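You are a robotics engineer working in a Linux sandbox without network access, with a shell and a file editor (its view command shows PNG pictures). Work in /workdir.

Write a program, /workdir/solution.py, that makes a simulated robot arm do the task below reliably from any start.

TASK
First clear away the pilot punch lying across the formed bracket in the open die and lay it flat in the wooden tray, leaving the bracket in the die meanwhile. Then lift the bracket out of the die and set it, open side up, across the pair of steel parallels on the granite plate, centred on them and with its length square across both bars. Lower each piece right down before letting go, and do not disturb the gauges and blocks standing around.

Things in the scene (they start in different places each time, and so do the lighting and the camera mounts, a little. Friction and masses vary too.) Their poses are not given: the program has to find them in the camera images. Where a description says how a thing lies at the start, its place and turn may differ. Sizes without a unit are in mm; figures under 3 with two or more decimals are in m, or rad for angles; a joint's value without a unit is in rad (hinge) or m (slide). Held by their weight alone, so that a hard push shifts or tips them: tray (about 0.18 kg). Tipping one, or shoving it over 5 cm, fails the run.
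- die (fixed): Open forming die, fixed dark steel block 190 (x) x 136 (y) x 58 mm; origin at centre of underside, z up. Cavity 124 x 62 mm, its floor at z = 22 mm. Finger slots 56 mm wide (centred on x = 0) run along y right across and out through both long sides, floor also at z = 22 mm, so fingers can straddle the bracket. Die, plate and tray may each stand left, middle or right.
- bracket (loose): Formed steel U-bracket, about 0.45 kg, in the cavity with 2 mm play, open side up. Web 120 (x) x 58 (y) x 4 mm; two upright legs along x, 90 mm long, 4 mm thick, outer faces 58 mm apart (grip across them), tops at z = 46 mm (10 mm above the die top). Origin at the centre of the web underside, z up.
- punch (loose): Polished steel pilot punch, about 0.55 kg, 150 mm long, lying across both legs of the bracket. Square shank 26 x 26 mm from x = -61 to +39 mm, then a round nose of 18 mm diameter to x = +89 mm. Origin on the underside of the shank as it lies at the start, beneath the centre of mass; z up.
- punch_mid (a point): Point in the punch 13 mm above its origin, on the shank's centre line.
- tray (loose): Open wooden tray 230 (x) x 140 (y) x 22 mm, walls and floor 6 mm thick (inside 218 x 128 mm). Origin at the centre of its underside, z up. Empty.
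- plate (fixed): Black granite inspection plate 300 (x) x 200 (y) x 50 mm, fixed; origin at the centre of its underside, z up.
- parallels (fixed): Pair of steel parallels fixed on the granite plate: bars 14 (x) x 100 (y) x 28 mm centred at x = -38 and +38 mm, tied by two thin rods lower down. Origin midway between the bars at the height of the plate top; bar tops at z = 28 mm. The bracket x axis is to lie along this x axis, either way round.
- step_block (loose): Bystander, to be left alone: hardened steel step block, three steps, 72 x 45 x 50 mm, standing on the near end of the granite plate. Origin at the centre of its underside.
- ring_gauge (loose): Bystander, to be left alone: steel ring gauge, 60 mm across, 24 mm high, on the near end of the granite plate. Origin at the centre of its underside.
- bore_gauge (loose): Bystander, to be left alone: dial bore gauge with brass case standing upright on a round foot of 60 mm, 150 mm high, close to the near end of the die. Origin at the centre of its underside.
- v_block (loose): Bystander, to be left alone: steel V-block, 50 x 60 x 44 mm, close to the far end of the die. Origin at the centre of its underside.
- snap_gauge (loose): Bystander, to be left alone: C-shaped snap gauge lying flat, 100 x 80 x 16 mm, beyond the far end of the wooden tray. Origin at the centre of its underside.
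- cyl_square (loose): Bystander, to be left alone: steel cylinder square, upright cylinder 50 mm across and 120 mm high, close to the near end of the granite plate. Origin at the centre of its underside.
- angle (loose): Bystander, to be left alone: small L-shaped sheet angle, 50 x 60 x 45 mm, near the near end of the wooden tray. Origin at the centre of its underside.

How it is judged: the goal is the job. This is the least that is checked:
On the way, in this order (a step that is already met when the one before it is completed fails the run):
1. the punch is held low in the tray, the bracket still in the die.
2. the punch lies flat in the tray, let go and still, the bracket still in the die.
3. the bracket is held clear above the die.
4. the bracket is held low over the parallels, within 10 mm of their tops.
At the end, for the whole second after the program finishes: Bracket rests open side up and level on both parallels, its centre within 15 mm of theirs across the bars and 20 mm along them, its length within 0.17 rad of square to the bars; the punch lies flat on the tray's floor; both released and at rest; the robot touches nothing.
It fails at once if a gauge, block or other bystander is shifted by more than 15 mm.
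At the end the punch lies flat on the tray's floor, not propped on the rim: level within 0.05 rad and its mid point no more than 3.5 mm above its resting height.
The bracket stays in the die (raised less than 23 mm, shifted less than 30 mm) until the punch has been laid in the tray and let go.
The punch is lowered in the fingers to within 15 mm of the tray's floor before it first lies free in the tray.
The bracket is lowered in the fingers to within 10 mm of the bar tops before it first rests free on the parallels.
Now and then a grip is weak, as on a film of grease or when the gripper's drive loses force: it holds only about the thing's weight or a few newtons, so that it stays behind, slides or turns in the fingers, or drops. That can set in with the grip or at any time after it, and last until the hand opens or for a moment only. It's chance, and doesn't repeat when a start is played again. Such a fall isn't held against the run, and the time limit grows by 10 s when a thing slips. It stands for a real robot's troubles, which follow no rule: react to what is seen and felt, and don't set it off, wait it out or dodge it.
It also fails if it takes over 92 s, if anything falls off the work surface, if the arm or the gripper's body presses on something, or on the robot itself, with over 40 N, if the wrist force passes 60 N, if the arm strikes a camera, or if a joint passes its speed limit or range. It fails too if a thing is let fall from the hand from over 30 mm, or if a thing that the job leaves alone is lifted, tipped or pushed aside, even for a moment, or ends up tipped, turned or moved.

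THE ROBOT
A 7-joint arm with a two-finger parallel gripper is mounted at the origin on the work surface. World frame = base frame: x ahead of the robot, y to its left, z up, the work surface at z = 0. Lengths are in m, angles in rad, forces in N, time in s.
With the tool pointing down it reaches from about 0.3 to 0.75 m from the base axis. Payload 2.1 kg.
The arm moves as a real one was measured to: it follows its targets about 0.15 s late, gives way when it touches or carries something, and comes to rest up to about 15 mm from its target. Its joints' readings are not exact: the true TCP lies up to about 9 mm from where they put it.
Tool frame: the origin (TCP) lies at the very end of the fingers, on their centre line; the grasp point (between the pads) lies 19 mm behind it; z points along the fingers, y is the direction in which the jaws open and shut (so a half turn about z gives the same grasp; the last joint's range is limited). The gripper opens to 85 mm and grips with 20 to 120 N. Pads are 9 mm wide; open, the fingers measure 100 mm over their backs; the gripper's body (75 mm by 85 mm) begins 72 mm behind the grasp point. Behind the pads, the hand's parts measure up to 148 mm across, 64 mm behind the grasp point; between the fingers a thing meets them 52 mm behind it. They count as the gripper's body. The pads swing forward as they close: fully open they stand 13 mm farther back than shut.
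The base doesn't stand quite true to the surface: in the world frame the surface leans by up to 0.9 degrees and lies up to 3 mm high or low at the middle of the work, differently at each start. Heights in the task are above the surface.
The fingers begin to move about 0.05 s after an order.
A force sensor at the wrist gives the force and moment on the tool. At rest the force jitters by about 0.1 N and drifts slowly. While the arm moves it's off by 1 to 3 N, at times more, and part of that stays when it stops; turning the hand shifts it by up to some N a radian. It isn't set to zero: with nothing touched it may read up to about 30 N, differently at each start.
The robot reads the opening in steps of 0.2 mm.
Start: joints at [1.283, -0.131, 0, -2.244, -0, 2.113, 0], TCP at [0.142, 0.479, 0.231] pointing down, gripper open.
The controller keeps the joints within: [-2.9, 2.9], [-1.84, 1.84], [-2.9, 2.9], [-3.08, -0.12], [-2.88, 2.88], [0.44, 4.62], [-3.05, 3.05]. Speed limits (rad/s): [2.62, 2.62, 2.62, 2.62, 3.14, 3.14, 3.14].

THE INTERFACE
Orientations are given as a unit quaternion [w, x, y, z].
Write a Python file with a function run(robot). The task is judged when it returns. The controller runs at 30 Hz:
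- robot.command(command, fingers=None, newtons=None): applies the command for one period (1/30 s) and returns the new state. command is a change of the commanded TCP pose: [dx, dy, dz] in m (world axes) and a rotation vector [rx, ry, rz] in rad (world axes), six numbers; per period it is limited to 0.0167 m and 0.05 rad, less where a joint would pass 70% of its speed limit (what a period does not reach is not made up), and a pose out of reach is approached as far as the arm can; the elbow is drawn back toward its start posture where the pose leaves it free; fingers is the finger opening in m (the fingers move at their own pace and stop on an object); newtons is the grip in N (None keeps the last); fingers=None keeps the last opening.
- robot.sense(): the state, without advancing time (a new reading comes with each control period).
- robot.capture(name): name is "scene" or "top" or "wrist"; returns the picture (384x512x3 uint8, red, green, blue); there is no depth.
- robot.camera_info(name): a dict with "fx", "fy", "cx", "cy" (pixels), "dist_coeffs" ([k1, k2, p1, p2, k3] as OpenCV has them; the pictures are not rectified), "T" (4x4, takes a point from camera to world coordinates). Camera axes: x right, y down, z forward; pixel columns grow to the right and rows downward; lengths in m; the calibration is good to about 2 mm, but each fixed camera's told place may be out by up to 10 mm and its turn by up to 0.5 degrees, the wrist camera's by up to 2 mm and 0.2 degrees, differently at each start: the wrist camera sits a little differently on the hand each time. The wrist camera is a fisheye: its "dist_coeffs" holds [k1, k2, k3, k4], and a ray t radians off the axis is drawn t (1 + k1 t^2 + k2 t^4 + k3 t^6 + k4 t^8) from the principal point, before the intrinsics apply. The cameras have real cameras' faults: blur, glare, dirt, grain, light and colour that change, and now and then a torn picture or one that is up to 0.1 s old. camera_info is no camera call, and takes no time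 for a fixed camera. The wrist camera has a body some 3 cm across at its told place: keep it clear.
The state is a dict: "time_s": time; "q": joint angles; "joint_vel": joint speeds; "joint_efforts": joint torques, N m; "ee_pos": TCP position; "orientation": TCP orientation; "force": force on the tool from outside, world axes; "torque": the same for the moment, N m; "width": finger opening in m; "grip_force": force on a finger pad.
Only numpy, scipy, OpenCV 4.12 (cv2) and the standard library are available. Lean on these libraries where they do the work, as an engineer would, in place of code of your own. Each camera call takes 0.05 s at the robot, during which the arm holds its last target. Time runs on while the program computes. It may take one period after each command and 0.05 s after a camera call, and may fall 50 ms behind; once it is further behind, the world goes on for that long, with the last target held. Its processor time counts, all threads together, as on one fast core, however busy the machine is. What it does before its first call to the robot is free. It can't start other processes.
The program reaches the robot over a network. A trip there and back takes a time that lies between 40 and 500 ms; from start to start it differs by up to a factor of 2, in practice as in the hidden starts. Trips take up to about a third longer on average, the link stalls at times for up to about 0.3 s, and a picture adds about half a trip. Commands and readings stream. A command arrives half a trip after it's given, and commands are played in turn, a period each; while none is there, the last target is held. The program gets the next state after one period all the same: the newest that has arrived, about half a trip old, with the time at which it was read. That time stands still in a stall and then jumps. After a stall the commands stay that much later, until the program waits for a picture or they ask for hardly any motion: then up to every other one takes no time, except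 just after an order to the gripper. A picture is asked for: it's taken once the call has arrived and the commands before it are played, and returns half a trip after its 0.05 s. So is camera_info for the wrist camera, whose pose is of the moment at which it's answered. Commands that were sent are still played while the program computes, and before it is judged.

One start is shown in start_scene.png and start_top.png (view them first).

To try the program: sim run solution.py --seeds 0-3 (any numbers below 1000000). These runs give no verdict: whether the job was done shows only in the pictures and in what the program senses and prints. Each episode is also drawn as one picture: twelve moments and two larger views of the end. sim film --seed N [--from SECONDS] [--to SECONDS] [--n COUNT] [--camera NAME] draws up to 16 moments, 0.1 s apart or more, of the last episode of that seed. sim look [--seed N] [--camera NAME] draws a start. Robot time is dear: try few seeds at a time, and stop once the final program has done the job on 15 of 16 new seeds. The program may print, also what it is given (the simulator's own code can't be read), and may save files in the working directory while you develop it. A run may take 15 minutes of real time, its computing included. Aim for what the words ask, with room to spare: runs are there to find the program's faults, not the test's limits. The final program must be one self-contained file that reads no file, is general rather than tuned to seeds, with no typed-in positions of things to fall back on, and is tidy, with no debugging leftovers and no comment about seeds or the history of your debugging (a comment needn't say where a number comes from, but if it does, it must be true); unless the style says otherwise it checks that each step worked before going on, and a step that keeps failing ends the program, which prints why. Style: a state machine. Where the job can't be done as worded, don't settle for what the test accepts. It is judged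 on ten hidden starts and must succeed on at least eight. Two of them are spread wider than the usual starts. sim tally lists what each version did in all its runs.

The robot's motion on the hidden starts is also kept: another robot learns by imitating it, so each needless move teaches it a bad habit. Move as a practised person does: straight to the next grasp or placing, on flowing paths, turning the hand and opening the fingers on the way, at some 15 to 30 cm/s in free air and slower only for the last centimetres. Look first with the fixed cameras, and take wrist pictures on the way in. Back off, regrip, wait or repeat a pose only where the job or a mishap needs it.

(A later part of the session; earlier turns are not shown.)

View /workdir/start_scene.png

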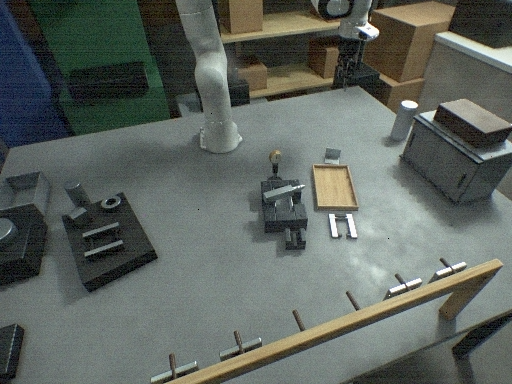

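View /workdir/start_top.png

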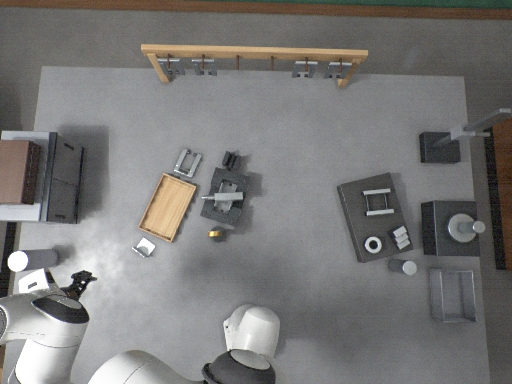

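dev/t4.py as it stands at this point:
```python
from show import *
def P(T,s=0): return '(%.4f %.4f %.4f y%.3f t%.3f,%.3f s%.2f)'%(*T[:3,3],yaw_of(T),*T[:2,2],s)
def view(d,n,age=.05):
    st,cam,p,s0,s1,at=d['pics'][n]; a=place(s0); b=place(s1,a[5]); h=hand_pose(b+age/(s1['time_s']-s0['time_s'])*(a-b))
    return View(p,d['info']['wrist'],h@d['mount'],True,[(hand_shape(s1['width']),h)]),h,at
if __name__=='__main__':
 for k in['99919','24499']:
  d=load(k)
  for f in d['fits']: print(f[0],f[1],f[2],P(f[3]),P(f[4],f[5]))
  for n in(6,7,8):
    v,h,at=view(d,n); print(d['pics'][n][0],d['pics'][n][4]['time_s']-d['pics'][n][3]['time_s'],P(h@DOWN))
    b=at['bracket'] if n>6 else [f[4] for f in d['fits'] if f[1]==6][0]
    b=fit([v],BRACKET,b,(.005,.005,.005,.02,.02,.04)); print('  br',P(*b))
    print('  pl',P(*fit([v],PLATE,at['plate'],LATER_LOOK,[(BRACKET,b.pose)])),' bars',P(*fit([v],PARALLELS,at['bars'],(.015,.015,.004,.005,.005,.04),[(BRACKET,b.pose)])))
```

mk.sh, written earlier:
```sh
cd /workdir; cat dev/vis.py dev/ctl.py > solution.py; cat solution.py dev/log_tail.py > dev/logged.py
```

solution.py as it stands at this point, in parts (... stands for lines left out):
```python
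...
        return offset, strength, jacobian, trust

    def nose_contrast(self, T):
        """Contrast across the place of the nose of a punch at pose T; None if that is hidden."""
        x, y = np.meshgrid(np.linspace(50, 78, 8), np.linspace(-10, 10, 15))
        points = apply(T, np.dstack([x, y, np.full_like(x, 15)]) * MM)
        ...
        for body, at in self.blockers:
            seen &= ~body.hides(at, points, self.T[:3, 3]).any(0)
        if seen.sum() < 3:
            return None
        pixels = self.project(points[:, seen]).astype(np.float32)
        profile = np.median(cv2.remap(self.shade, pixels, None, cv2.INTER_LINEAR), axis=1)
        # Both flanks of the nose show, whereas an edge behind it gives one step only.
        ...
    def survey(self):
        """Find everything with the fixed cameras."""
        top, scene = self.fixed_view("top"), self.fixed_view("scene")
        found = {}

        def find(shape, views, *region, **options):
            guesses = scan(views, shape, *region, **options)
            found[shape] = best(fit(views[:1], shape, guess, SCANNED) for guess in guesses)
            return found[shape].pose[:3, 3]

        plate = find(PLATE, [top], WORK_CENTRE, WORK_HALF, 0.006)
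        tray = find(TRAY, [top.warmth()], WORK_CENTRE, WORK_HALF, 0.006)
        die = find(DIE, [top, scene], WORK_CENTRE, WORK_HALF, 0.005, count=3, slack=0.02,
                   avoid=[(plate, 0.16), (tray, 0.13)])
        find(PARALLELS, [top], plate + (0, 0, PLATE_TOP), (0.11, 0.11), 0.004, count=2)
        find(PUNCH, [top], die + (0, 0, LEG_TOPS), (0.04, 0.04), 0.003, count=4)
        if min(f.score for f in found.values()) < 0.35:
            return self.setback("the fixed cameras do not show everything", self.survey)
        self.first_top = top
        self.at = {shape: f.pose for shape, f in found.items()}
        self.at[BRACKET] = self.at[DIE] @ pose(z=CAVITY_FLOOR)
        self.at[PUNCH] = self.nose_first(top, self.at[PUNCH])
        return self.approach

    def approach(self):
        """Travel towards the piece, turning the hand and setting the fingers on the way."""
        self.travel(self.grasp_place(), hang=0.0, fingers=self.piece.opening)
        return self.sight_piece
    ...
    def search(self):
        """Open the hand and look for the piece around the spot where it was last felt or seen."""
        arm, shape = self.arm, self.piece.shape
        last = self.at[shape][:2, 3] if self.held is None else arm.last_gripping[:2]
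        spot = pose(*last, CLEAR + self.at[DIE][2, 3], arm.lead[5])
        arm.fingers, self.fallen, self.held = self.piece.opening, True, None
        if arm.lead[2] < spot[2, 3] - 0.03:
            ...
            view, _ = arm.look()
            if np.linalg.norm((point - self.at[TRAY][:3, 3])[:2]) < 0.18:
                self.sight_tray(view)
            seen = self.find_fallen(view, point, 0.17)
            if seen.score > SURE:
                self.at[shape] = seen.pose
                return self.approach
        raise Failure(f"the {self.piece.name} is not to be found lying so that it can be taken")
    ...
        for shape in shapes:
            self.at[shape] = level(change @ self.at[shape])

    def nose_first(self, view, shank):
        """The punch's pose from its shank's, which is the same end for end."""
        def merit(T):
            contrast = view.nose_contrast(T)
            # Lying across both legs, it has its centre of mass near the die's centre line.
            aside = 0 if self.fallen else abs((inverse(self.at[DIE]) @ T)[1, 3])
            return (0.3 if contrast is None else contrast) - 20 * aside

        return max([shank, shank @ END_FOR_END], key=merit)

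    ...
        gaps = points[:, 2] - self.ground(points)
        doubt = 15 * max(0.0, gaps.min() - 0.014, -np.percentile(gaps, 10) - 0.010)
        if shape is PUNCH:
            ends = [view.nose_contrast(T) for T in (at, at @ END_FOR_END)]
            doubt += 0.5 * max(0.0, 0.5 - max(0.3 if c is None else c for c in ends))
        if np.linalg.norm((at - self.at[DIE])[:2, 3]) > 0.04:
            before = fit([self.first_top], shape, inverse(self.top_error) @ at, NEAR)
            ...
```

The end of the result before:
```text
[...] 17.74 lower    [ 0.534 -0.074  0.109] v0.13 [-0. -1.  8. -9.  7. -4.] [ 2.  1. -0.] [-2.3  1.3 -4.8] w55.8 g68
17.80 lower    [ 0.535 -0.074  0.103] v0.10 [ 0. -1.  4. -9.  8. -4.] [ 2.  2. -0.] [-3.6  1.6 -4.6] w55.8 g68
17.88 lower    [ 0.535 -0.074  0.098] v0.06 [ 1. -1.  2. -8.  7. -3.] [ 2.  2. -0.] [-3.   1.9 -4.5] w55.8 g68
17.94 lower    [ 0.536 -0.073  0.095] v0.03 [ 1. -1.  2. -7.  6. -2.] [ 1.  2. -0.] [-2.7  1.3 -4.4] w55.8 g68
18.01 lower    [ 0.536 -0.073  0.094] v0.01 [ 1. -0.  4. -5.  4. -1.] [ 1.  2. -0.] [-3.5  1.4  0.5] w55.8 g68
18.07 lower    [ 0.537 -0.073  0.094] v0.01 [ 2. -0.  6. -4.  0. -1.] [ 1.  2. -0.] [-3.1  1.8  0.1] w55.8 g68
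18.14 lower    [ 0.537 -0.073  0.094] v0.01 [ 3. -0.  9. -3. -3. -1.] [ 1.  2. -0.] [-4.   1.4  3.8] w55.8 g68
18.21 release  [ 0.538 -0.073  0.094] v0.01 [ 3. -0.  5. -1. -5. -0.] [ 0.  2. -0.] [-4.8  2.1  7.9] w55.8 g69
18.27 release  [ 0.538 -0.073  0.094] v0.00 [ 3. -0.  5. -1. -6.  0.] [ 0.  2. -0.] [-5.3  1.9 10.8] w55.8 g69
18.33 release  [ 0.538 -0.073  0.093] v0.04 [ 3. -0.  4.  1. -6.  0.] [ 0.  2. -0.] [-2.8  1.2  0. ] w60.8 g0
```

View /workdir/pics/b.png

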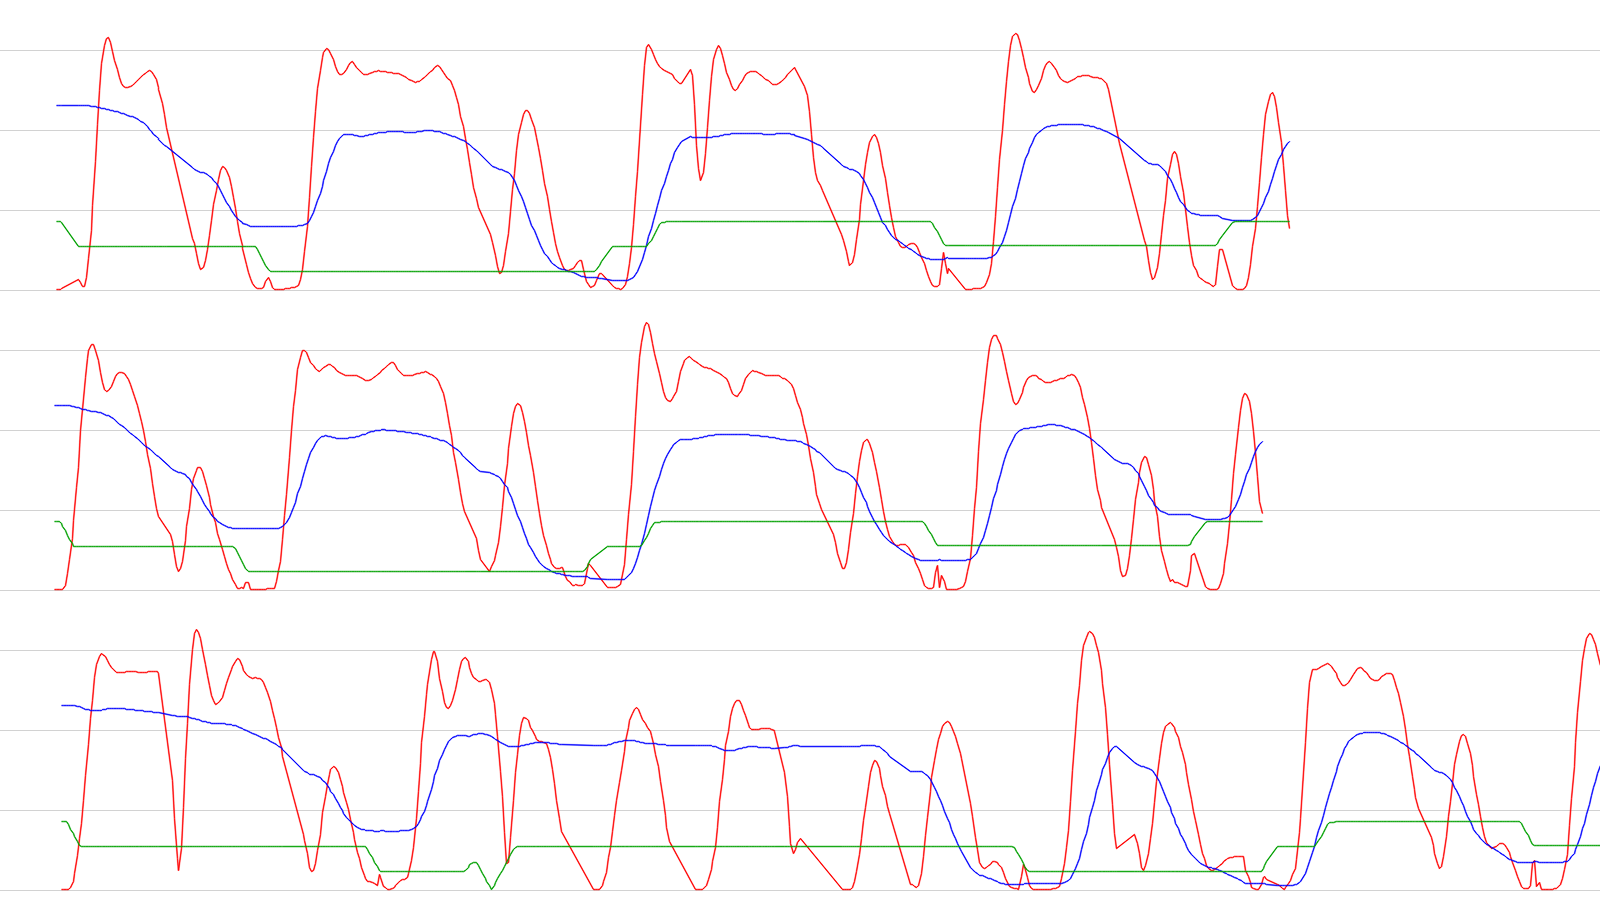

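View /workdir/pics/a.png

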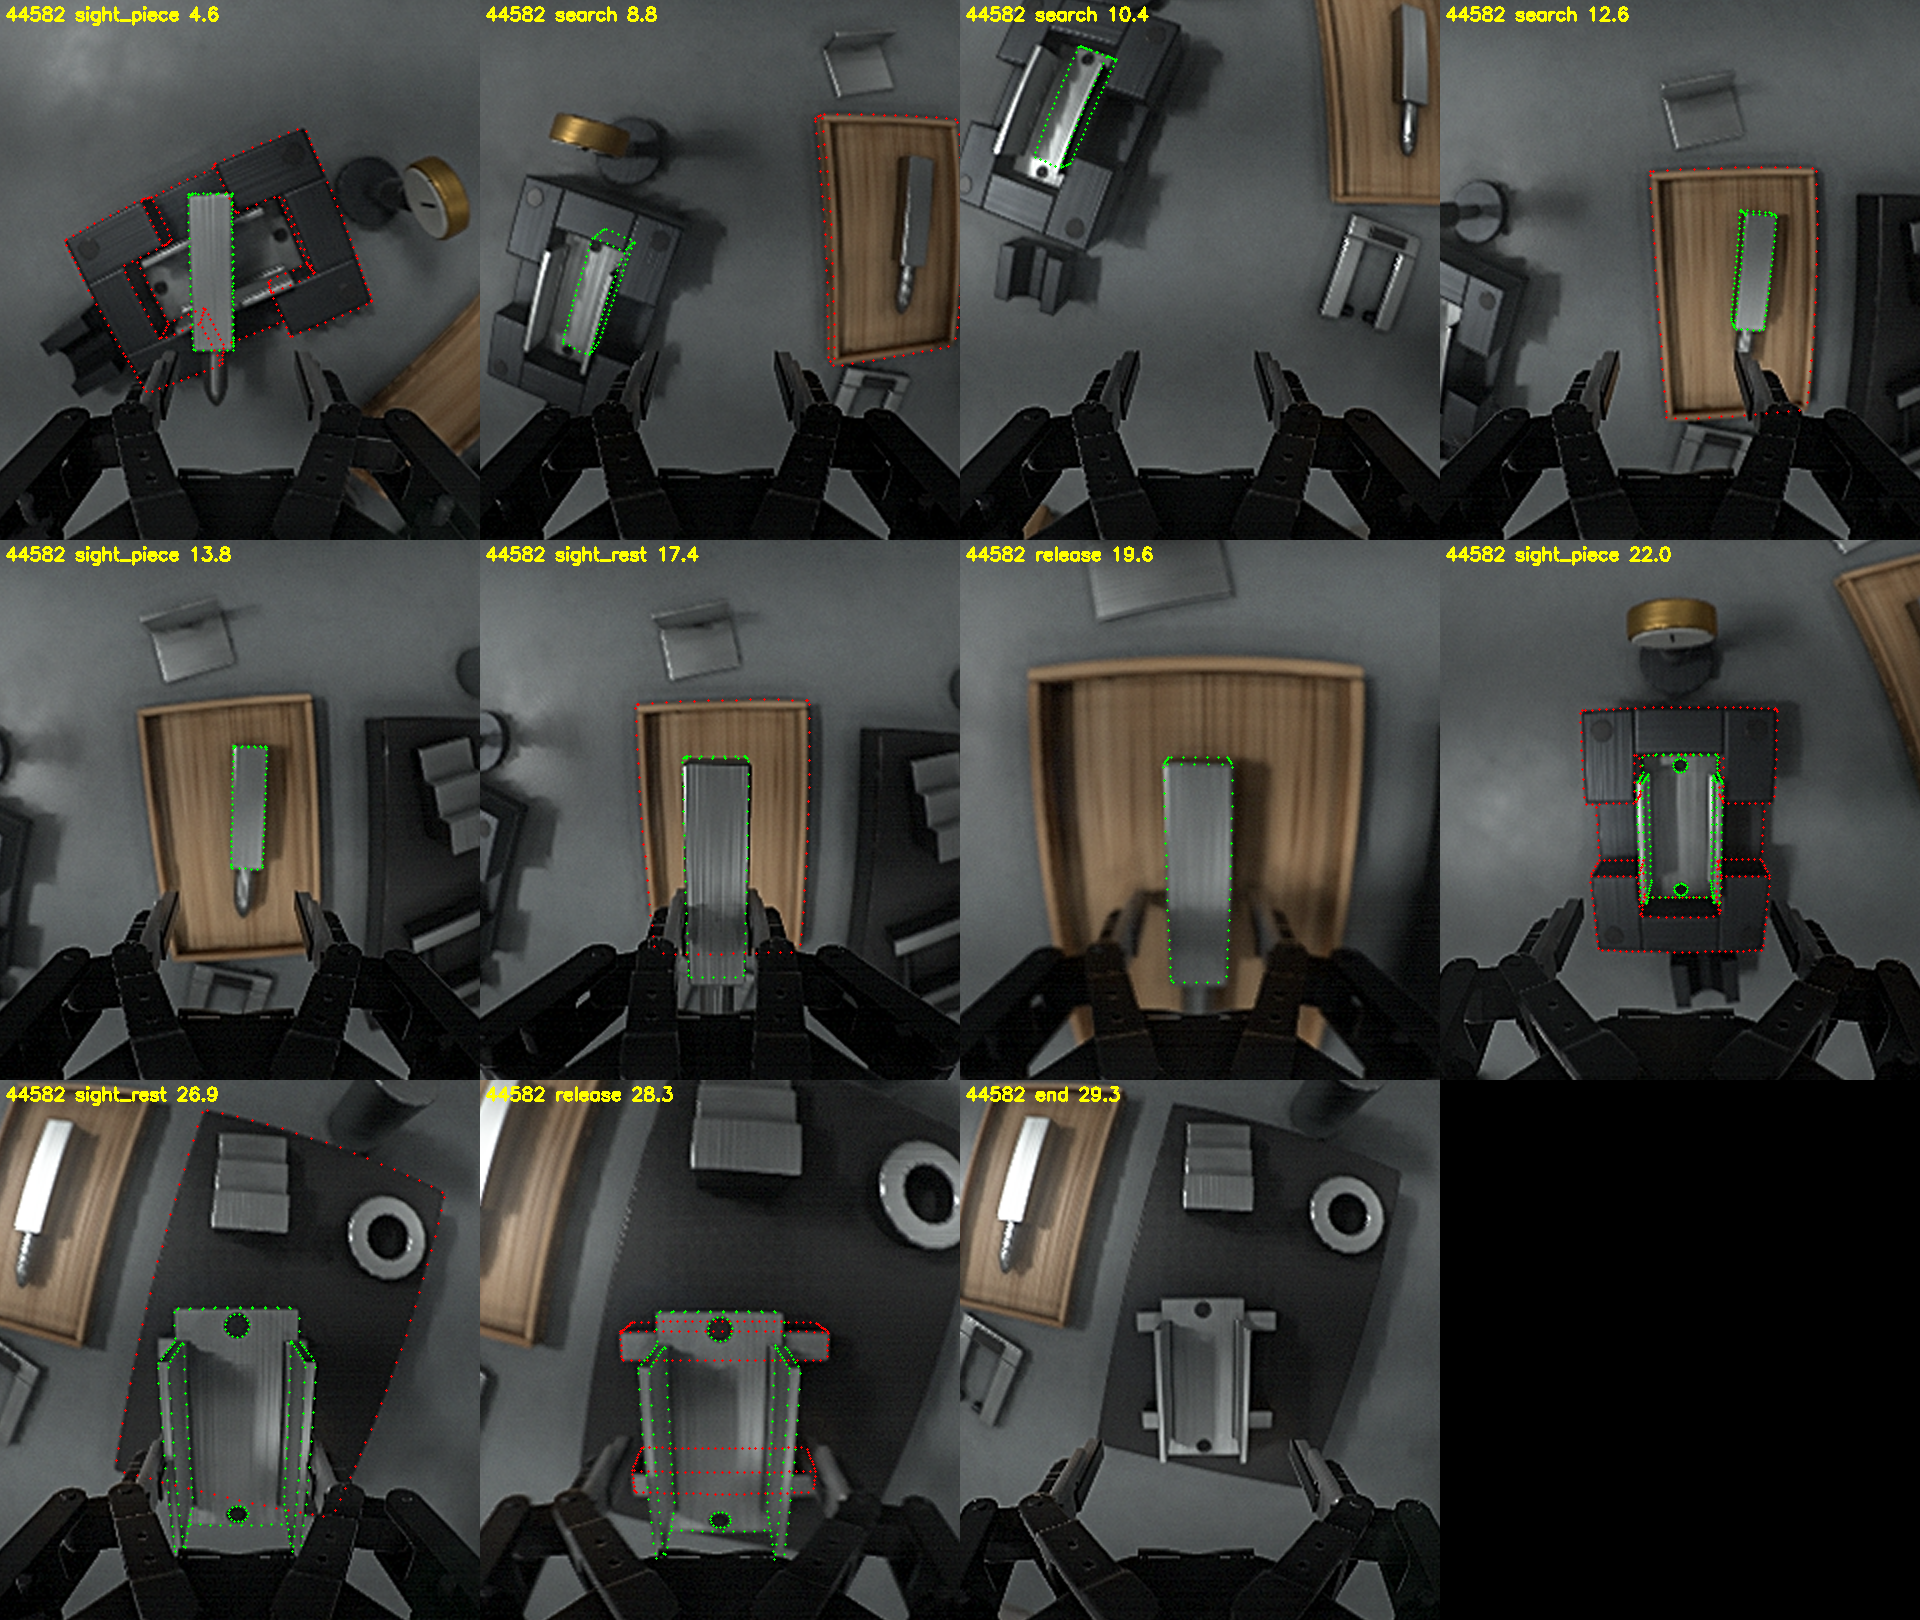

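```bash
cd /workdir; python3 - <<'E'
s=open('dev/ctl.py').read()
a=s.index("        found = {}\n"); b=s.index("    def approach(self)")
s=s[:a]+'''        found = {}

        def find(shape, views, *region, rank=lambda f: f.score, **options):
            guesses = scan(views, shape, *region, **options)
            found[shape] = max((fit(views[:1], shape, g, SCANNED) for g in guesses), key=rank)
            self.at[shape] = found[shape].pose
            return found[shape].pose[:3, 3]

        plate = find(PLATE, [top], WORK_CENTRE, WORK_HALF, 0.006)
        tray = find(TRAY, [top.warmth()], WORK_CENTRE, WORK_HALF, 0.006)
        die = find(DIE, [top, scene], WORK_CENTRE, WORK_HALF, 0.005, count=3, slack=0.02,
                   avoid=[(plate, 0.16), (tray, 0.13)])
        find(PARALLELS, [top], plate + (0, 0, PLATE_TOP), (0.11, 0.11), 0.004, count=2)
        find(PUNCH, [top], die + (0, 0, LEG_TOPS), (0.05, 0.05), 0.003, count=5,
             rank=lambda f: f.score - 5 * self.aside(self.nose_first(top, f.pose)))
        if min(f.score for f in found.values()) < 0.35:
            return self.setback("the fixed cameras do not show everything", self.survey)
        self.first_top = top
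        self.at[BRACKET] = self.at[DIE] @ pose(z=CAVITY_FLOOR)
        self.at[PUNCH] = self.nose_first(top, self.at[PUNCH])
        return self.approach

'''+s[b:]
s=s.replace('''            # Lying across both legs, it has its centre of mass near the die's centre line.
            aside = 0 if self.fallen else abs((inverse(self.at[DIE]) @ T)[1, 3])
            return (0.3 if contrast is None else contrast) - 20 * aside
''','''            return contrast - (0 if self.fallen else 20 * self.aside(T))
''').replace('''            contrast = view.nose_contrast(T)
            return contrast -''','''            return view.nose_contrast(T) -''')
s=s.replace('''    def nose_first(self''','''    def aside(self, punch):
        """Distance of the punch's centre of mass from the die's centre line: small as long as it
        lies across both legs."""
        return abs((inverse(self.at[DIE]) @ punch)[1, 3])

    def nose_first(self''')
s=s.replace('''            ends = [view.nose_contrast(T) for T in (at, at @ END_FOR_END)]
            doubt += 0.5 * max(0.0, 0.5 - max(0.3 if c is None else c for c in ends))''','''            nose = max(view.nose_contrast(at), view.nose_contrast(at @ END_FOR_END))
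            doubt += 0.5 * max(0.0, 0.5 - nose)''')
s=s.replace("        last = self.at[shape][:2, 3] if self.held is None else arm.last_gripping[:2]\n","        # A piece that slips flies on some way along the hand's path.\n        last = self.at[shape][:2, 3] if self.held is None else (arm.last_gripping + arm.lead)[:2] / 2\n")
s=s.replace("            if seen.score > SURE:\n                self.at[shape]","            if seen.score > SURE + 0.05:\n                self.at[shape]")
s=s.replace("view, point, 0.17)","view, point, 0.19)")
open('dev/ctl.py','w').write(s)
s=open('dev/vis.py').read()
s=s.replace("punch at pose T; None if that is hidden.","punch at pose T; middling if hidden.").replace("            return None\n","            return 0.3\n")
open('dev/vis.py','w').write(s)
E
sh dev/mk.sh; cat > dev/t13.py <<'E'
from t4 import *
import glob
class R:
    def camera_info(s,n): return s.i[n]
    def capture(s,n): return s.p[n]
for f in sorted(glob.glob('data/s*.pkl'))+sorted(glob.glob('data/r*.pkl')):
    d=pickle.load(open(f,'rb')); r=R()
    if 'pics' in d: r.i=d['info']; r.p={p[1]:p[2] for p in d['pics'][:2]}
    else: r.i={c:d[c+'_info'] for c in('top','scene')}; r.p={c:d[c][1] for c in r.i}
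    j=Job.__new__(Job); j.robot=r; j.at={}; j.fallen=False; j.todo=list(PIECES); n=j.survey()
    q=inverse(j.at[DIE])@j.at[PUNCH]; print(f[5:-4],n.__name__[:3],(q[:2,3]*1e3).round(0),'%.2f'%yaw_of(q),end=' | ')
E
python3 dev/t13.py; echo; awk 'length>100{print FILENAME": "FNR}' solution.py; cat solution.py
```

```text
s0 app [ 1. -3.] 1.11 | s1 app [-3. -4.] 1.82 | s10 app [10. -8.] 1.31 | s11 app [2. 3.] 2.05 | s12 app [17. -3.] 1.74 | s13 app [-16.   2.] 1.32 | s14 app [18. -2.] 1.97 | s15 app [-11.   1.] 1.40 | s2 app [ 7. -2.] 1.39 | s3 app [6. 2.] 1.05 | s4 app [17. -4.] 1.77 | s5 app [0. 2.] 1.62 | s6 app [14. -3.] 1.19 | s7 app [12.  1.] 1.29 | s8 app [3. 1.] 1.98 | s9 app [-8.  1.] 1.85 | r01029 app [-12.  -3.] 2.01 | r07780 app [-19.  -1.] 1.55 | r09757 app [ 6. -6.] 1.22 | r14020 app [18. -2.] 1.97 | r24499 app [-3. -4.] 1.82 | r42995 app [-16.   2.] 1.32 | r44582 app [5. 5.] 1.14 | r45173 app [12.  1.] 1.29 | r46197 app [-8.  1.] 1.85 | r47804 app [17. -3.] 1.74 | r56130 app [-11.   1.] 1.39 | r57721 app [ 7. -0.] 1.21 | r63888 app [5. 3.] 1.05 | r68883 app [2. 3.] 2.05 | r73261 app [-13.   4.] 1.51 | r75558 app [3. 1.] 1.98 | r77189 app [14. -2.] 1.20 | r89068 app [ 7. -2.] 1.39 | r90275 app [10. -8.] 1.31 | r95915 app [0. 2.] 1.62 | r99300 app [17. -4.] 1.77 | r99919 app [ 1. -3.] 1.11 | 
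solution.py: 772
solution.py: 871
solution.py: 887
"""Lay the pilot punch in the tray, then set the formed bracket on the parallels.

Things are found by fitting box models of them to the edges in the pictures: first in the fixed
cameras, then, on the way in, in the wrist camera. Each piece is lowered until the wrist feels it
land. `Job` is the state machine, `Arm` moves the hand. Lengths are in m unless marked.
"""
import copy
import itertools
from collections import Counter, deque, namedtuple

import cv2
import numpy as np
from scipy.ndimage import maximum_filter1d
from scipy.spatial.transform import Rotation

cv2.setNumThreads(1)
MM = 1e-3


# ---------------------------------------------------------------- poses (4x4 matrices)

def pose(x=0.0, y=0.0, z=0.0, yaw=0.0):
    c, s = np.cos(yaw), np.sin(yaw)
    return np.array([[c, -s, 0, x], [s, c, 0, y], [0, 0, 1, z], [0, 0, 0, 1.0]])


def nudged(T, step):
    """T shifted by step[:3] and turned by the rotation vector step[3:], in its own axes."""
    change = pose(*step[:3])
    change[:3, :3] = Rotation.from_rotvec(step[3:]).as_matrix()
    return T @ change


def pitched(angle):
    return nudged(np.eye(4), (0, 0, 0, 0, angle, 0))


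def level(T):
    return pose(*T[:3, 3], yaw_of(T))


def apply(T, points):
    return points @ T[:3, :3].T + T[:3, 3]


def inverse(T):
    return np.linalg.inv(T)


def yaw_of(T):
    return np.arctan2(T[1, 0], T[0, 0])


def tilt_of(T):
    return np.arccos(np.clip(T[2, 2], -1, 1))


def wrap(angle, period=2 * np.pi):
    return (angle + period / 2) % period - period / 2


def outward_yaw(T):
    """The yaw of the end of T's x axis that points away from the robot's base."""
    bearing = np.arctan2(T[1, 3], T[0, 3])
    return bearing + wrap(yaw_of(T) - bearing, np.pi)


# ---------------------------------------------------------------- shapes

class Shape:
    """A rigid thing as a union of boxes (x0, x1, y0, y1, z0, z1 in mm).

    `edges` holds its creases and the rims of its `holes` (x, y, z, radius), as short stretches of
    five points each. `levels` are the heights of the faces whose outlines show from above; their
    edges are trusted more than the rest.
    A `plain` shape is one box of even tone, of which only the silhouette shows.
    """

    def __init__(self, boxes, levels=(), stretch=18, plain=False, holes=()):
        boxes = np.array(boxes, float).reshape(-1, 3, 2)
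        self.low, self.high = boxes[..., 0] * MM, boxes[..., 1] * MM
        self.levels = [height * MM for height in levels]
        self.plain = plain
        edges = {}
        for box, axis in itertools.product(boxes if levels else [], range(3)):
            u, v = (axis + 1) % 3, (axis + 2) % 3
            length = np.ptp(box[axis])
            if length < 8:
                continue
            quadrants = np.zeros((4, 3))
            quadrants[:, [u, v]] = [(-0.2, -0.2), (-0.2, 0.2), (0.2, -0.2), (0.2, 0.2)]
            count = int(np.ceil(length / stretch))
            along = box[axis, 0] + (np.arange(5 * count) + 0.5) * length / (5 * count)
            for a, b, run in itertools.product(box[u], box[v], along.reshape(count, 5)):
                points = np.empty((5, 3))
                points[:, axis], points[:, u], points[:, v] = run, a, b
                probes = (points[:, None] + quadrants)[:, :, None]
                solid = ((probes > boxes[..., 0]) & (probes < boxes[..., 1])).all(3).any(2)
                if (solid.sum(1) % 2 == 1).all():
                    edges[tuple(np.round(points[2]))] = points * MM
        around = np.linspace(0, 2 * np.pi, 30, endpoint=False)
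        circle = np.column_stack([np.cos(around), np.sin(around), 0 * around]).reshape(6, 5, 3)
        rims = [arc * MM for *centre, radius in holes for arc in centre + radius * circle]
        self.edges = np.array([*edges.values(), *rims]).reshape(-1, 5, 3)
        self.outlines = [np.abs(self.edges[..., 2] - height).max(1) < 0.3 * MM
                         for height in self.levels]
        self.trust = np.where(np.any(self.outlines, axis=0) | plain, 1.0, 0.35)

    def hides(self, T, points, eye):
        """Which of the world points this shape, at pose T, hides from the eye."""
        back = inverse(T)
        start = apply(back, points)[..., None, :]
        ray = apply(back, eye) - start
        ray[np.abs(ray) < 1e-9] = 1e-9
        t0, t1 = (self.low + 0.3 * MM - start) / ray, (self.high - 0.3 * MM - start) / ray
        enter, leave = np.minimum(t0, t1).max(-1), np.maximum(t0, t1).min(-1)
        return (np.maximum(enter, 0) < np.minimum(leave, 1)).any(-1)

    def silhouette(self, T, eye):
        """The edges of a plain shape at which just one of the two faces is turned to the eye."""
        eye, middle = apply(inverse(T), eye), self.edges[:, 2]
        facing = (np.isclose(middle, self.low) & (eye < self.low)
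                  | np.isclose(middle, self.high) & (eye > self.high))
        return facing.sum(1) == 1

    def top_under(self, T, points):
        """The height of this shape, at the level pose T, under or over each world point."""
        local = apply(inverse(T), points)[:, None, :2]
        over = ((local > self.low[:, :2]) & (local < self.high[:, :2])).all(2)
        return T[2, 3] + np.where(over, self.high[:, 2], -np.inf).max(1)

    def template(self, outline, yaw, cell, radius):
        """An outline from above; a cell holds (cos, sin) of twice the edge's direction."""
        flat = apply(pose(yaw=yaw), self.edges[outline])
        dx, dy, _ = (flat[:, -1] - flat[:, 0]).T
        twice = 2 * np.arctan2(dy, dx)
        i, j, _ = np.round(flat / cell).astype(int).T + radius
        template = np.zeros((2 * radius + 1, 2 * radius + 1, 2), np.float32)
        np.add.at(template, (j, i), np.column_stack([np.cos(twice), np.sin(twice)]))
        return template / i.size


def mirrored(box, axes):
    """The box and its mirror images in the given axes (0 for x, 1 for y)."""
    boxes = [np.array(box, float).reshape(3, 2)]
    for axis in axes:
        sign = np.where(np.arange(3) == axis, -1, 1)[:, None]
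        boxes += [np.sort(b * sign) for b in boxes]
    return [b.ravel() for b in boxes]


DIE = Shape([(-95, 95, -68, 68, 0, 22), *mirrored((28, 95, 31, 68, 22, 58), (0, 1)),
             *mirrored((62, 95, -31, 31, 22, 58), (0,))], levels=[58])
BRACKET = Shape([(-60, 60, -29, 29, 0, 4), *mirrored((-45, 45, 25, 29, 4, 46), (1,))],
                levels=[46, 4], stretch=15, holes=[(-52, 0, 4, 5.5), (52, 0, 4, 5.5)])
PUNCH = Shape([(-61, 39, -13, 13, 0, 26)], levels=[26], stretch=13)  # its shank
END_FOR_END = pose(x=-22 * MM, yaw=np.pi)  # the same shank with the nose at its other end
TRAY = Shape([(-115, 115, -70, 70, 0, 22)], levels=[22], stretch=30, plain=True)
TRAY_WALLS = Shape([(-115, 115, -70, 70, 0, 6), *mirrored((-115, 115, 64, 70, 6, 22), (1,)),
                    *mirrored((109, 115, -64, 64, 6, 22), (0,))])
PLATE = Shape([(-150, 150, -100, 100, 0, 50)], levels=[50], stretch=30, plain=True)
PARALLELS = Shape(mirrored((31, 45, -50, 50, 0, 28), (0,)), levels=[28], stretch=10)


def hand_shape(opening):
    """What the hand covers in the wrist picture, in the tool frame."""
    half = opening / MM / 2
    return Shape([*mirrored((-7, 7, half - 1, half + 9, -55, 0), (1,)),
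                  *mirrored((-15, 15, half - 4, half + 36, -100, -52), (1,)),
                  (-16, 16, -45, 45, -125, -80), (-38, 38, -45, 45, -160, -125)])


# ---------------------------------------------------------------- vision

Fit = namedtuple("Fit", "pose score")
PEAKS = 8  # edges of the picture kept for each stretch of a shape's edge


class View:
    """One picture with its camera model, and the things known to block its view."""

    def __init__(self, picture, info, T, fisheye=False, blockers=()):
        self.picture, self.T, self.blockers = picture, T, list(blockers)
        self.lens = cv2.fisheye if fisheye else cv2
        self.K = np.array([[info["fx"], 0, info["cx"]], [0, info["fy"], info["cy"]], [0, 0, 1]])
        self.D = np.asarray(info["dist_coeffs"], float)
        grey = cv2.cvtColor(picture, cv2.COLOR_RGB2GRAY).astype(np.float32)
        self.shade = cv2.GaussianBlur(np.log(grey + 20), (0, 0), 0.7)

    def warmth(self):
        """The same view, showing how orange things are in place of how bright."""
        view = copy.copy(self)
        rgb = cv2.GaussianBlur(self.picture.astype(np.float32), (0, 0), 0.7)
        view.shade = 3 * (rgb[..., 0] - rgb[..., 2]) / (rgb.sum(2) + 60)
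        return view

    def project(self, points):
        local = apply(inverse(self.T), points).reshape(-1, 1, 3)
        pixels = self.lens.projectPoints(local, np.zeros(3), np.zeros(3), self.K, self.D)[0]
        return pixels.reshape(*points.shape[:-1], 2)

    def plan_edges(self, corner, cell, size):
        """Edge directions on a level plane seen from straight above, coded as in `template`."""
        plane = self.T[:3, :3].T @ np.column_stack([(cell, 0, 0), (0, cell, 0),
                                                    corner - self.T[:3, 3]])
        maps = self.lens.initUndistortRectifyMap(self.K, self.D, np.linalg.inv(plane), np.eye(3),
                                                 size, cv2.CV_32FC1)
        plan = cv2.remap(self.shade, *maps, cv2.INTER_LINEAR, borderMode=cv2.BORDER_REPLICATE)
        plan = cv2.GaussianBlur(plan, (0, 0), 0.6)
        gx, gy = cv2.Sobel(plan, -1, 1, 0) / 8, cv2.Sobel(plan, -1, 0, 1) / 8
        power = gx * gx + gy * gy
        floor = 6 * np.median(power) + 0.02 ** 2
        edges = np.dstack([gy * gy - gx * gx, -2 * gx * gy]) / (power + floor)[..., None]
        for body, at in self.blockers:
            i, j = np.meshgrid(np.arange(1, size[0], 3), np.arange(1, size[1], 3))
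            hidden = body.hides(at, corner + cell * np.dstack([i, j, 0 * i]), self.T[:3, 3])
            edges[cv2.resize(hidden.astype(np.uint8), size) > 0] = 0
        return edges

    def edge_offsets(self, shape, T, others, reach):
        """For each visible stretch of the shape's edges: the edges in the picture within `reach`
        pixels across it (offsets, strengths), its own offset's Jacobian for `nudged`, its trust."""
        points = apply(T, shape.edges)
        seen = apply(inverse(self.T), points[:, 2])[:, 2] > 0.02
        for body, at in [(shape, T), *others, *self.blockers]:
            seen[seen] = ~body.hides(at, points[seen][:, ::4], self.T[:3, 3]).any(1)
        if shape.plain:
            seen &= shape.silhouette(T, self.T[:3, 3])
        points, trust = points[seen], shape.trust[seen]
        if len(points):
            pixels = self.project(points)
            run = pixels[:, -1] - pixels[:, 0]
            length = np.linalg.norm(run, axis=1)
            keep = (length > 1.5) & ((pixels > 4) & (pixels < (507, 379))).all((1, 2))
            points, pixels, trust = points[keep], pixels[keep], trust[keep]
            run = run[keep] / length[keep, None]
        if not len(points):
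            return np.zeros((0, PEAKS)), np.zeros((0, PEAKS)), np.zeros((0, 6)), trust
        normal = run[:, ::-1] * (-1, 1)

        middle = points[:, 2]
        moved = self.project(middle[:, None] + 1e-4 * np.eye(3)) - pixels[:, 2:3]
        shift = np.einsum("nak,nk->na", moved, normal) / 1e-4
        turn = np.cross(middle - T[:3, 3], shift)
        jacobian = np.hstack([shift @ T[:3, :3], turn @ T[:3, :3]])

        across = np.arange(-reach - 1, reach + 1.1, 0.5)
        grid = (pixels[:, :, None] + across[:, None] * normal[:, None, None]).astype(np.float32)
        profile = cv2.remap(self.shade, grid.reshape(-1, len(across), 2), None, cv2.INTER_LINEAR,
                            borderMode=cv2.BORDER_REPLICATE).reshape(len(points), 5, -1).mean(1)
        slope = np.abs(profile[:, 2:] - profile[:, :-2])
        left, mid, right = slope[:, :-2], slope[:, 1:-1], slope[:, 2:]
        # A weak peak beside a strong one is the halo of the camera's sharpening.
        peak = (mid > left) & (mid >= right) & (mid > 0.4 * maximum_filter1d(mid, 11, axis=1))
        offset = across[2:-2] + 0.25 * (right - left) / np.maximum(2 * mid - left - right, 1e-6)
        strength = peak * mid ** 2 / (mid ** 2 + 0.04 ** 2)
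        if shape.plain:  # its own edge is stronger than that of its shadow
            strength *= np.sqrt(mid / np.maximum(mid.max(1, keepdims=True), 1e-6))
        strongest = np.argsort(-strength, axis=1)[:, :PEAKS]
        offset, strength = (np.take_along_axis(a, strongest, 1) for a in (offset, strength))
        return offset, strength, jacobian, trust

    def nose_contrast(self, T):
        """Contrast across the place of the nose of a punch at pose T; middling if hidden."""
        x, y = np.meshgrid(np.linspace(50, 78, 8), np.linspace(-10, 10, 15))
        points = apply(T, np.dstack([x, y, np.full_like(x, 15)]) * MM)
        seen = np.ones(x.shape[1], bool)
        for body, at in self.blockers:
            seen &= ~body.hides(at, points, self.T[:3, 3]).any(0)
        if seen.sum() < 3:
            return 0.3
        pixels = self.project(points[:, seen]).astype(np.float32)
        profile = np.median(cv2.remap(self.shade, pixels, None, cv2.INTER_LINEAR), axis=1)
        # Both flanks of the nose show, whereas an edge behind it gives one step only.
        return float(np.abs(np.diff(profile)).sum() - 0.8 * abs(profile[-1] - profile[0]))


def scan(views, shape, centre, half, cell, count=1, avoid=(), slack=0.0):
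    """Best level poses of a shape within `half` of `centre`, by matching its outline.

    Views after the first may disagree with it by `slack`; `avoid` lists (point, radius).
    """
    yaws = np.radians(np.arange(-90, 90, 5))
    radius = int(np.linalg.norm(shape.edges[..., :2], axis=2).max() / cell) + 2
    nx, ny = (2 * np.round(np.asarray(half) / cell).astype(int) + 1).tolist()
    xs, ys = (c + cell * (np.arange(n) - n // 2) for c, n in zip(centre, (nx, ny)))
    spread = np.ones((2 * int(slack / cell) + 1,) * 2, np.uint8)
< truncated lines 292-699 >
....search)
        if snagged():
            arm.rest_at(arm.place)
            return self.setback("the {} snagged on being lifted", self.search)
        return self.setback("the grip on the {} went weak", self.regrip)

    def regrip(self):
        """Stay down with the piece, and open the fingers to take it afresh."""
        arm = self.arm
        arm.rest_at(self.taken_at)
        arm.wait(1.0, lambda: self.taken_at[2] + 4 * MM > arm.place[2])
        arm.fingers = self.piece.opening
        arm.wait(1.0, lambda: arm.state["width"] > self.piece.width + 8 * MM)
        arm.wait(1.0, lambda: self.taken_at[2] + 4 * MM > arm.place[2])
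        return self.close

    def sight_rest(self):
        """Measure the resting place, and how the piece now sits in the fingers."""
        view, hand = self.arm.look()
        if self.lost():
            return self.setback("the {} slipped from the fingers", self.search)
        self.sight_held(view, hand)
        sight_support = self.sight_tray if self.piece.shape is PUNCH else self.sight_parallels
        if not sight_support(view):
            self.arm.wait(0.3)
            return self.setback("the {}'s resting place does not show", self.sight_rest)
        return self.lower

    def lower(self):
        """Lower the piece until its support carries it."""
        arm = self.arm
        goal, hanging = self.rest_place(), arm.upward_force(6)
        dip = 0.08 * np.sin(tilt_of(hand_pose(goal) @ self.held))

        def borne():
            return arm.upward_force() - hanging

        def landed():
            # A piece that has turned in the fingers lands early, on one end: press it level.
            return borne() > (18 if arm.place[2] - goal[2] > 0.012 else 7.5)

        arm.precise = True
        if not arm.follow([(raised(goal, 0.05 + dip), BRISK), (raised(goal, 0.022 + dip), EASY)],
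                          lambda: borne() > 9 or self.lost()):
            arm.rest_at(np.array([*goal[:2], arm.place[2], *goal[3:]]))
        arm.follow([(raised(goal, -0.034), TOUCH)], lambda: landed() or self.lost())
        arm.precise = False
        if self.lost():
            return self.setback("the {} slipped from the fingers", self.search)
        arm.rest_at(np.array([*goal[:2], arm.place[2] - 5 * MM, *goal[3:]]))
        # Unseen, the piece may have slid down by as much as the pads overlapped it.
        if borne() < 3 or arm.place[2] - goal[2] > self.piece.height - self.piece.tips + 6 * MM:
            return self.setback("the {} did not come down on its resting place", self.carry)
        return self.release

    def release(self):
        """Let go, and check that the piece lies as it should."""
        arm, piece = self.arm, self.piece
        arm.fingers = piece.opening
        if not arm.wait(1.5, lambda: arm.state["width"] > piece.width + 8 * MM):
            return self.setback("the fingers did not let go of the {}", self.release)
        self.at[piece.shape], self.held = level(hand_pose(arm.place) @ self.held), None
        if not any(self.well_placed(arm.look()[0]) for _ in range(2)):
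            return self.setback("the {} does not lie as it should", self.search)
        self.todo.pop(0)
        self.fallen = False
        return self.approach if self.todo else self.withdraw

    def withdraw(self):
        self.arm.follow([(raised(self.arm.lead, 0.10), BRISK)])
        self.arm.wait(0.4)
        print("Done: the punch is in the tray and the bracket on the parallels.")

    def search(self):
        """Open the hand and look for the piece around the spot where it was last felt or seen."""
        arm, shape = self.arm, self.piece.shape
        # A piece that slips flies on some way along the hand's path.
        last = self.at[shape][:2, 3] if self.held is None else (arm.last_gripping + arm.lead)[:2] / 2
        spot = pose(*last, CLEAR + self.at[DIE][2, 3], arm.lead[5])
        arm.fingers, self.fallen, self.held = self.piece.opening, True, None
        if arm.lead[2] < spot[2, 3] - 0.03:
            arm.wait(0.2)
            arm.follow([(raised(arm.lead, spot[2, 3] - 0.03 - arm.lead[2]), BRISK)])
        for step in SEARCH_STEPS:
            point = apply(spot, np.array([*step, 0]))
            point[:2] *= np.clip(np.hypot(*point[:2]), 0.33, 0.73) / np.hypot(*point[:2])
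            arm.follow([(np.array([*point, 0, 0, arm.lead[5]]), BRISK)])
            arm.wait(0.45)
            view, _ = arm.look()
            if np.linalg.norm((point - self.at[TRAY][:3, 3])[:2]) < 0.18:
                self.sight_tray(view)
            seen = self.find_fallen(view, point, 0.19)
            if seen.score > SURE + 0.05:
                self.at[shape] = seen.pose
                return self.approach
        raise Failure(f"the {self.piece.name} is not to be found lying so that it can be taken")

    # ------------------------------------------------------------ seeing and feeling

    def lost(self):
        """The fingers have closed on nothing, or no longer press on anything."""
        return self.arm.state["width"] < self.piece.width - 12 * MM or max(self.arm.grips) < 0.3

    def fixed_view(self, name):
        info = self.robot.camera_info(name)
        return View(self.robot.capture(name), info, info["T"])

    def others(self, shape):
        """What may hide the shape. The tray is open and hides nothing."""
        return [(other, at) for other, at in self.at.items() if other not in (shape, TRAY)]

    def ground(self, points):
        """The height of the known things, the piece apart, at each point."""
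        things = [*self.others(self.piece.shape), (TRAY_WALLS, self.at[TRAY])]
        tops = np.max([shape.top_under(at, points) for shape, at in things], axis=0)
        return np.maximum(tops, self.at[DIE][2, 3])

    def move_along(self, new_pose, *shapes):
        """Put the first shape at a new pose; the others keep their poses relative to it."""
        change = new_pose @ inverse(self.at[shapes[0]])
        for shape in shapes:
            self.at[shape] = level(change @ self.at[shape])

    def aside(self, punch):
        """Distance of the punch's centre of mass from the die's centre line: small as long as it
        lies across both legs."""
        return abs((inverse(self.at[DIE]) @ punch)[1, 3])

    def nose_first(self, view, shank):
        """The punch's pose from its shank's, which is the same end for end."""
        def merit(T):
            return view.nose_contrast(T) - (0 if self.fallen else 20 * self.aside(T))

        return max([shank, shank @ END_FOR_END], key=merit)

    def sight_die(self, view):
        """Measure the die, and with it what lies in it. The first time, its shift is also the
        best guess at the top camera's error everywhere else."""
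        first = self.top_error is None
        seen = fit([view], DIE, self.at[DIE], FIRST_LOOK if first else LATER_LOOK, self.others(DIE))
        if seen.score < SEEN:
            return False
        if first:
            self.top_error = pose(*(seen.pose - self.at[DIE])[:3, 3])
            for shape in (TRAY, PLATE, PARALLELS):
                self.at[shape] = self.top_error @ self.at[shape]
        self.move_along(level(seen.pose), DIE, *(piece.shape for piece in self.todo))
        return True

    def sight_held(self, view, hand):
        """Update the piece's pose in the fingers, where it may have slid or turned."""
        shape, gripped = self.piece.shape, hand @ self.held
        seen = fit([view], shape, gripped, IN_FINGERS)
        if seen.score < CLEAN:
            pads = pose(z=self.piece.height - 8 * MM)
            slips = [pose(z=-slide) for slide in np.arange(0.01, self.piece.height - 0.01, 0.012)]
            slips += [pads @ pitched(pitch) @ inverse(pads) for pitch in np.linspace(-0.9, 0.9, 6)]
            slipped = best(fit([view], shape, gripped @ slip, SLID) for slip in slips)
            if slipped.score > max(SURE, seen.score + 0.08):
                seen = slipped
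        if seen.score > SEEN:
            self.held = inverse(hand) @ seen.pose
        self.at[shape] = hand @ self.held

    def sight_tray(self, view):
        """Measure the tray by its colour. A fallen piece may have knocked it well aside."""
        view, others = view.warmth(), self.others(TRAY)
        seen = fit([view], TRAY, self.at[TRAY], TRAY_LOOK, others)
        if self.fallen or seen.score < SURE:
            guesses = scan([view], TRAY, self.at[TRAY][:3, 3], (0.08, 0.08), 0.005, 2)
            seen = best([seen, *(fit([view], TRAY, guess, TRAY_LOOK, others) for guess in guesses)])
        if seen.score > SEEN:
            self.move_along(seen.pose, TRAY)
        return seen.score > SEEN

    def sight_parallels(self, view):
        """The held bracket hides them: measure the plate, on which the top camera has placed them."""
        seen = fit([view], PLATE, self.at[PLATE], LATER_LOOK, self.others(PLATE))
        if seen.score > SEEN:
            self.move_along(seen.pose, PLATE, PARALLELS)
        return seen.score > SEEN

    def well_placed(self, view):
        shape = self.piece.shape
        seen = fit([view], shape, self.at[shape], LET_GO)
        if seen.score < CLEAN:
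            sunk = self.at[shape] @ pose(z=self.rest_pose()[2, 3] - self.at[shape][2, 3])
            seen = best([seen, fit([view], shape, sunk, FALLEN)])
        if seen.score < SEEN or tilt_of(seen.pose) > 0.1:
            return False
        self.at[shape] = seen.pose
        if shape is PUNCH:
            ends = apply(inverse(self.at[TRAY]) @ seen.pose, np.array([(-61, 0, 0), (89, 0, 0)]) * MM)
            return (np.abs(ends[:, :2]) < (105 * MM, 50 * MM)).all()
        bars = fit([view], PARALLELS, self.at[PARALLELS], (0.012, 0.012, *SNUG[2:]),
                   [(shape, seen.pose)])
        lie = inverse(bars.pose if bars.score > 0.55 else self.at[PARALLELS]) @ seen.pose
        return (abs(lie[0, 3]) < 12 * MM and abs(lie[1, 3]) < 16 * MM
                and abs(wrap(yaw_of(lie), np.pi)) < 0.13)

    def find_fallen(self, view, centre, reach):
        """The best fit of the piece lying on anything within `reach` of a point."""
        shape, table = self.piece.shape, self.at[DIE][2, 3]
        guesses = [guess for height in (0.003, CAVITY_FLOOR, PLATE_TOP, 0.073) for guess in
                   scan([view], shape, (*centre[:2], table + height), (reach, reach), 0.004, 3)]
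        fits = [fit([view], shape, guess, FALLEN) for guess in guesses]
        return best(Fit(f.pose, f.score - self.doubt(view, f.pose)) for f in fits)

    def doubt(self, view, at):
        """How unlikely it is that the piece lies at this pose: it would float or be sunk in
        something, it is a punch without a nose, or the like lay there at the start."""
        shape = self.piece.shape
        points = apply(at, shape.edges).reshape(-1, 3)
        gaps = points[:, 2] - self.ground(points)
        doubt = 15 * max(0.0, gaps.min() - 0.014, -np.percentile(gaps, 10) - 0.010)
        if shape is PUNCH:
            nose = max(view.nose_contrast(at), view.nose_contrast(at @ END_FOR_END))
            doubt += 0.5 * max(0.0, 0.5 - nose)
        if np.linalg.norm((at - self.at[DIE])[:2, 3]) > 0.04:
            before = fit([self.first_top], shape, inverse(self.top_error) @ at, NEAR)
            doubt += max(0.0, before.score - 0.55)
        return doubt

    # ------------------------------------------------------------ planning

    def rest_pose(self):
        """The middle of the piece's resting place."""
        if self.piece.shape is PUNCH:
            return self.at[TRAY] @ pose(z=TRAY_FLOOR)
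        return self.at[PARALLELS] @ pose(z=BAR_TOPS)

    def tips_height(self):
        """Of the fingertips above the piece's underside: higher if it has fallen beside a rim."""
        piece, at = self.piece, self.at[self.piece.shape]
        if not self.fallen:
            return piece.tips
        reach = piece.opening / 2 + 8 * MM
        across = np.linspace(-reach, reach, 41)
        ground = self.ground(apply(at, np.outer(across, (0, 1, 0))))
        rim = ground.max() - np.median(ground[np.abs(across) < piece.width / 2]) + 3 * MM
        return rim if piece.tips < rim < piece.height - 6 * MM else piece.tips

    def grasp_place(self):
        """Over the centre of mass, with the yaw that takes least turning now and in carrying."""
        at = self.at[self.piece.shape]
        tips = apply(at, np.array([0, 0, self.tips_height()]))
        bearing, later = np.arctan2(tips[1], tips[0]), outward_yaw(self.rest_pose())
        options = [yaw for yaw in outward_yaw(at) + np.pi * np.arange(-1, 2)
                   if abs(yaw - bearing) < 2.6]
        yaw = min(options, key=lambda yaw: 1.2 * abs(yaw - self.arm.lead[5]) + abs(yaw - later))
        return np.array([*tips, 0, 0, yaw])

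    def rest_place(self):
        """Where the hand must be for the piece to lie in its resting place. The hand leans to make
        up for a piece that has turned in the fingers."""
        rest = self.rest_pose()
        yaw = outward_yaw(rest)
        upright = hand_pose([0, 0, 0, 0, 0, yaw]) @ self.held
        pitch = -np.arcsin(upright[2, 0])
        made_up = np.clip(pitch, -0.35, 0.35) if abs(pitch) > 0.08 else 0.0
        lying = pose(*rest[:3, 3], yaw + (0 if self.held[0, 0] > 0 else np.pi))
        lying = lying @ pose(x=-self.piece.middle)
        lean = made_up * -lying[:2, 1]
        return np.array([*apply(lying, inverse(self.held)[:3, 3]), *lean, yaw])

    def travel(self, goal, hang, stop=None, fingers=None):
        """Arc up and over, and start down towards the goal, slowly enough there for a picture.

        `hang` is how far the load reaches below the fingertips. False if `stop` came true.
        """
        arm = self.arm
        top = CLEAR + hang + self.at[DIE][2, 3]
        if arm.lead[2] < top - 0.085:
            rise = [(raised(arm.lead, 0.03), EASY if self.held is not None else FAST),
                    (raised(arm.lead, top - 0.05 - arm.lead[2]), FAST)]
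            if not arm.follow(rise, stop):
                return False
        arm.fingers = fingers
        start, above = arm.lead.copy(), raised(goal, top - goal[2])
        distance = np.linalg.norm((goal - start)[:2])
        end = above + (start - above) * (1, 1, 0, 0, 0, 0) * min(1, 0.035 / max(distance, MM))
        legs = []
        for share in np.linspace(0, 1, int(distance / 0.04) + 2)[1:]:
            point = start + share * (end - start)
            point[2] = top + (1 - share) * max(0, start[2] - top) + 0.06 * share * (1 - share)
            # Keep well out from the base, where the arm would fold up.
            point[:2] *= max(1, min(0.36, np.hypot(*end[:2])) / np.hypot(*point[:2]))
            legs.append((point, FAST))
        legs += [(raised(above, -0.012), 0.16), (raised(above, -0.045), 0.08)]
        return arm.follow(legs, stop)


def run(robot):
    try:
        Job(robot).run()
    except Failure as failure:
        print(f"Stopped: {failure}")
```

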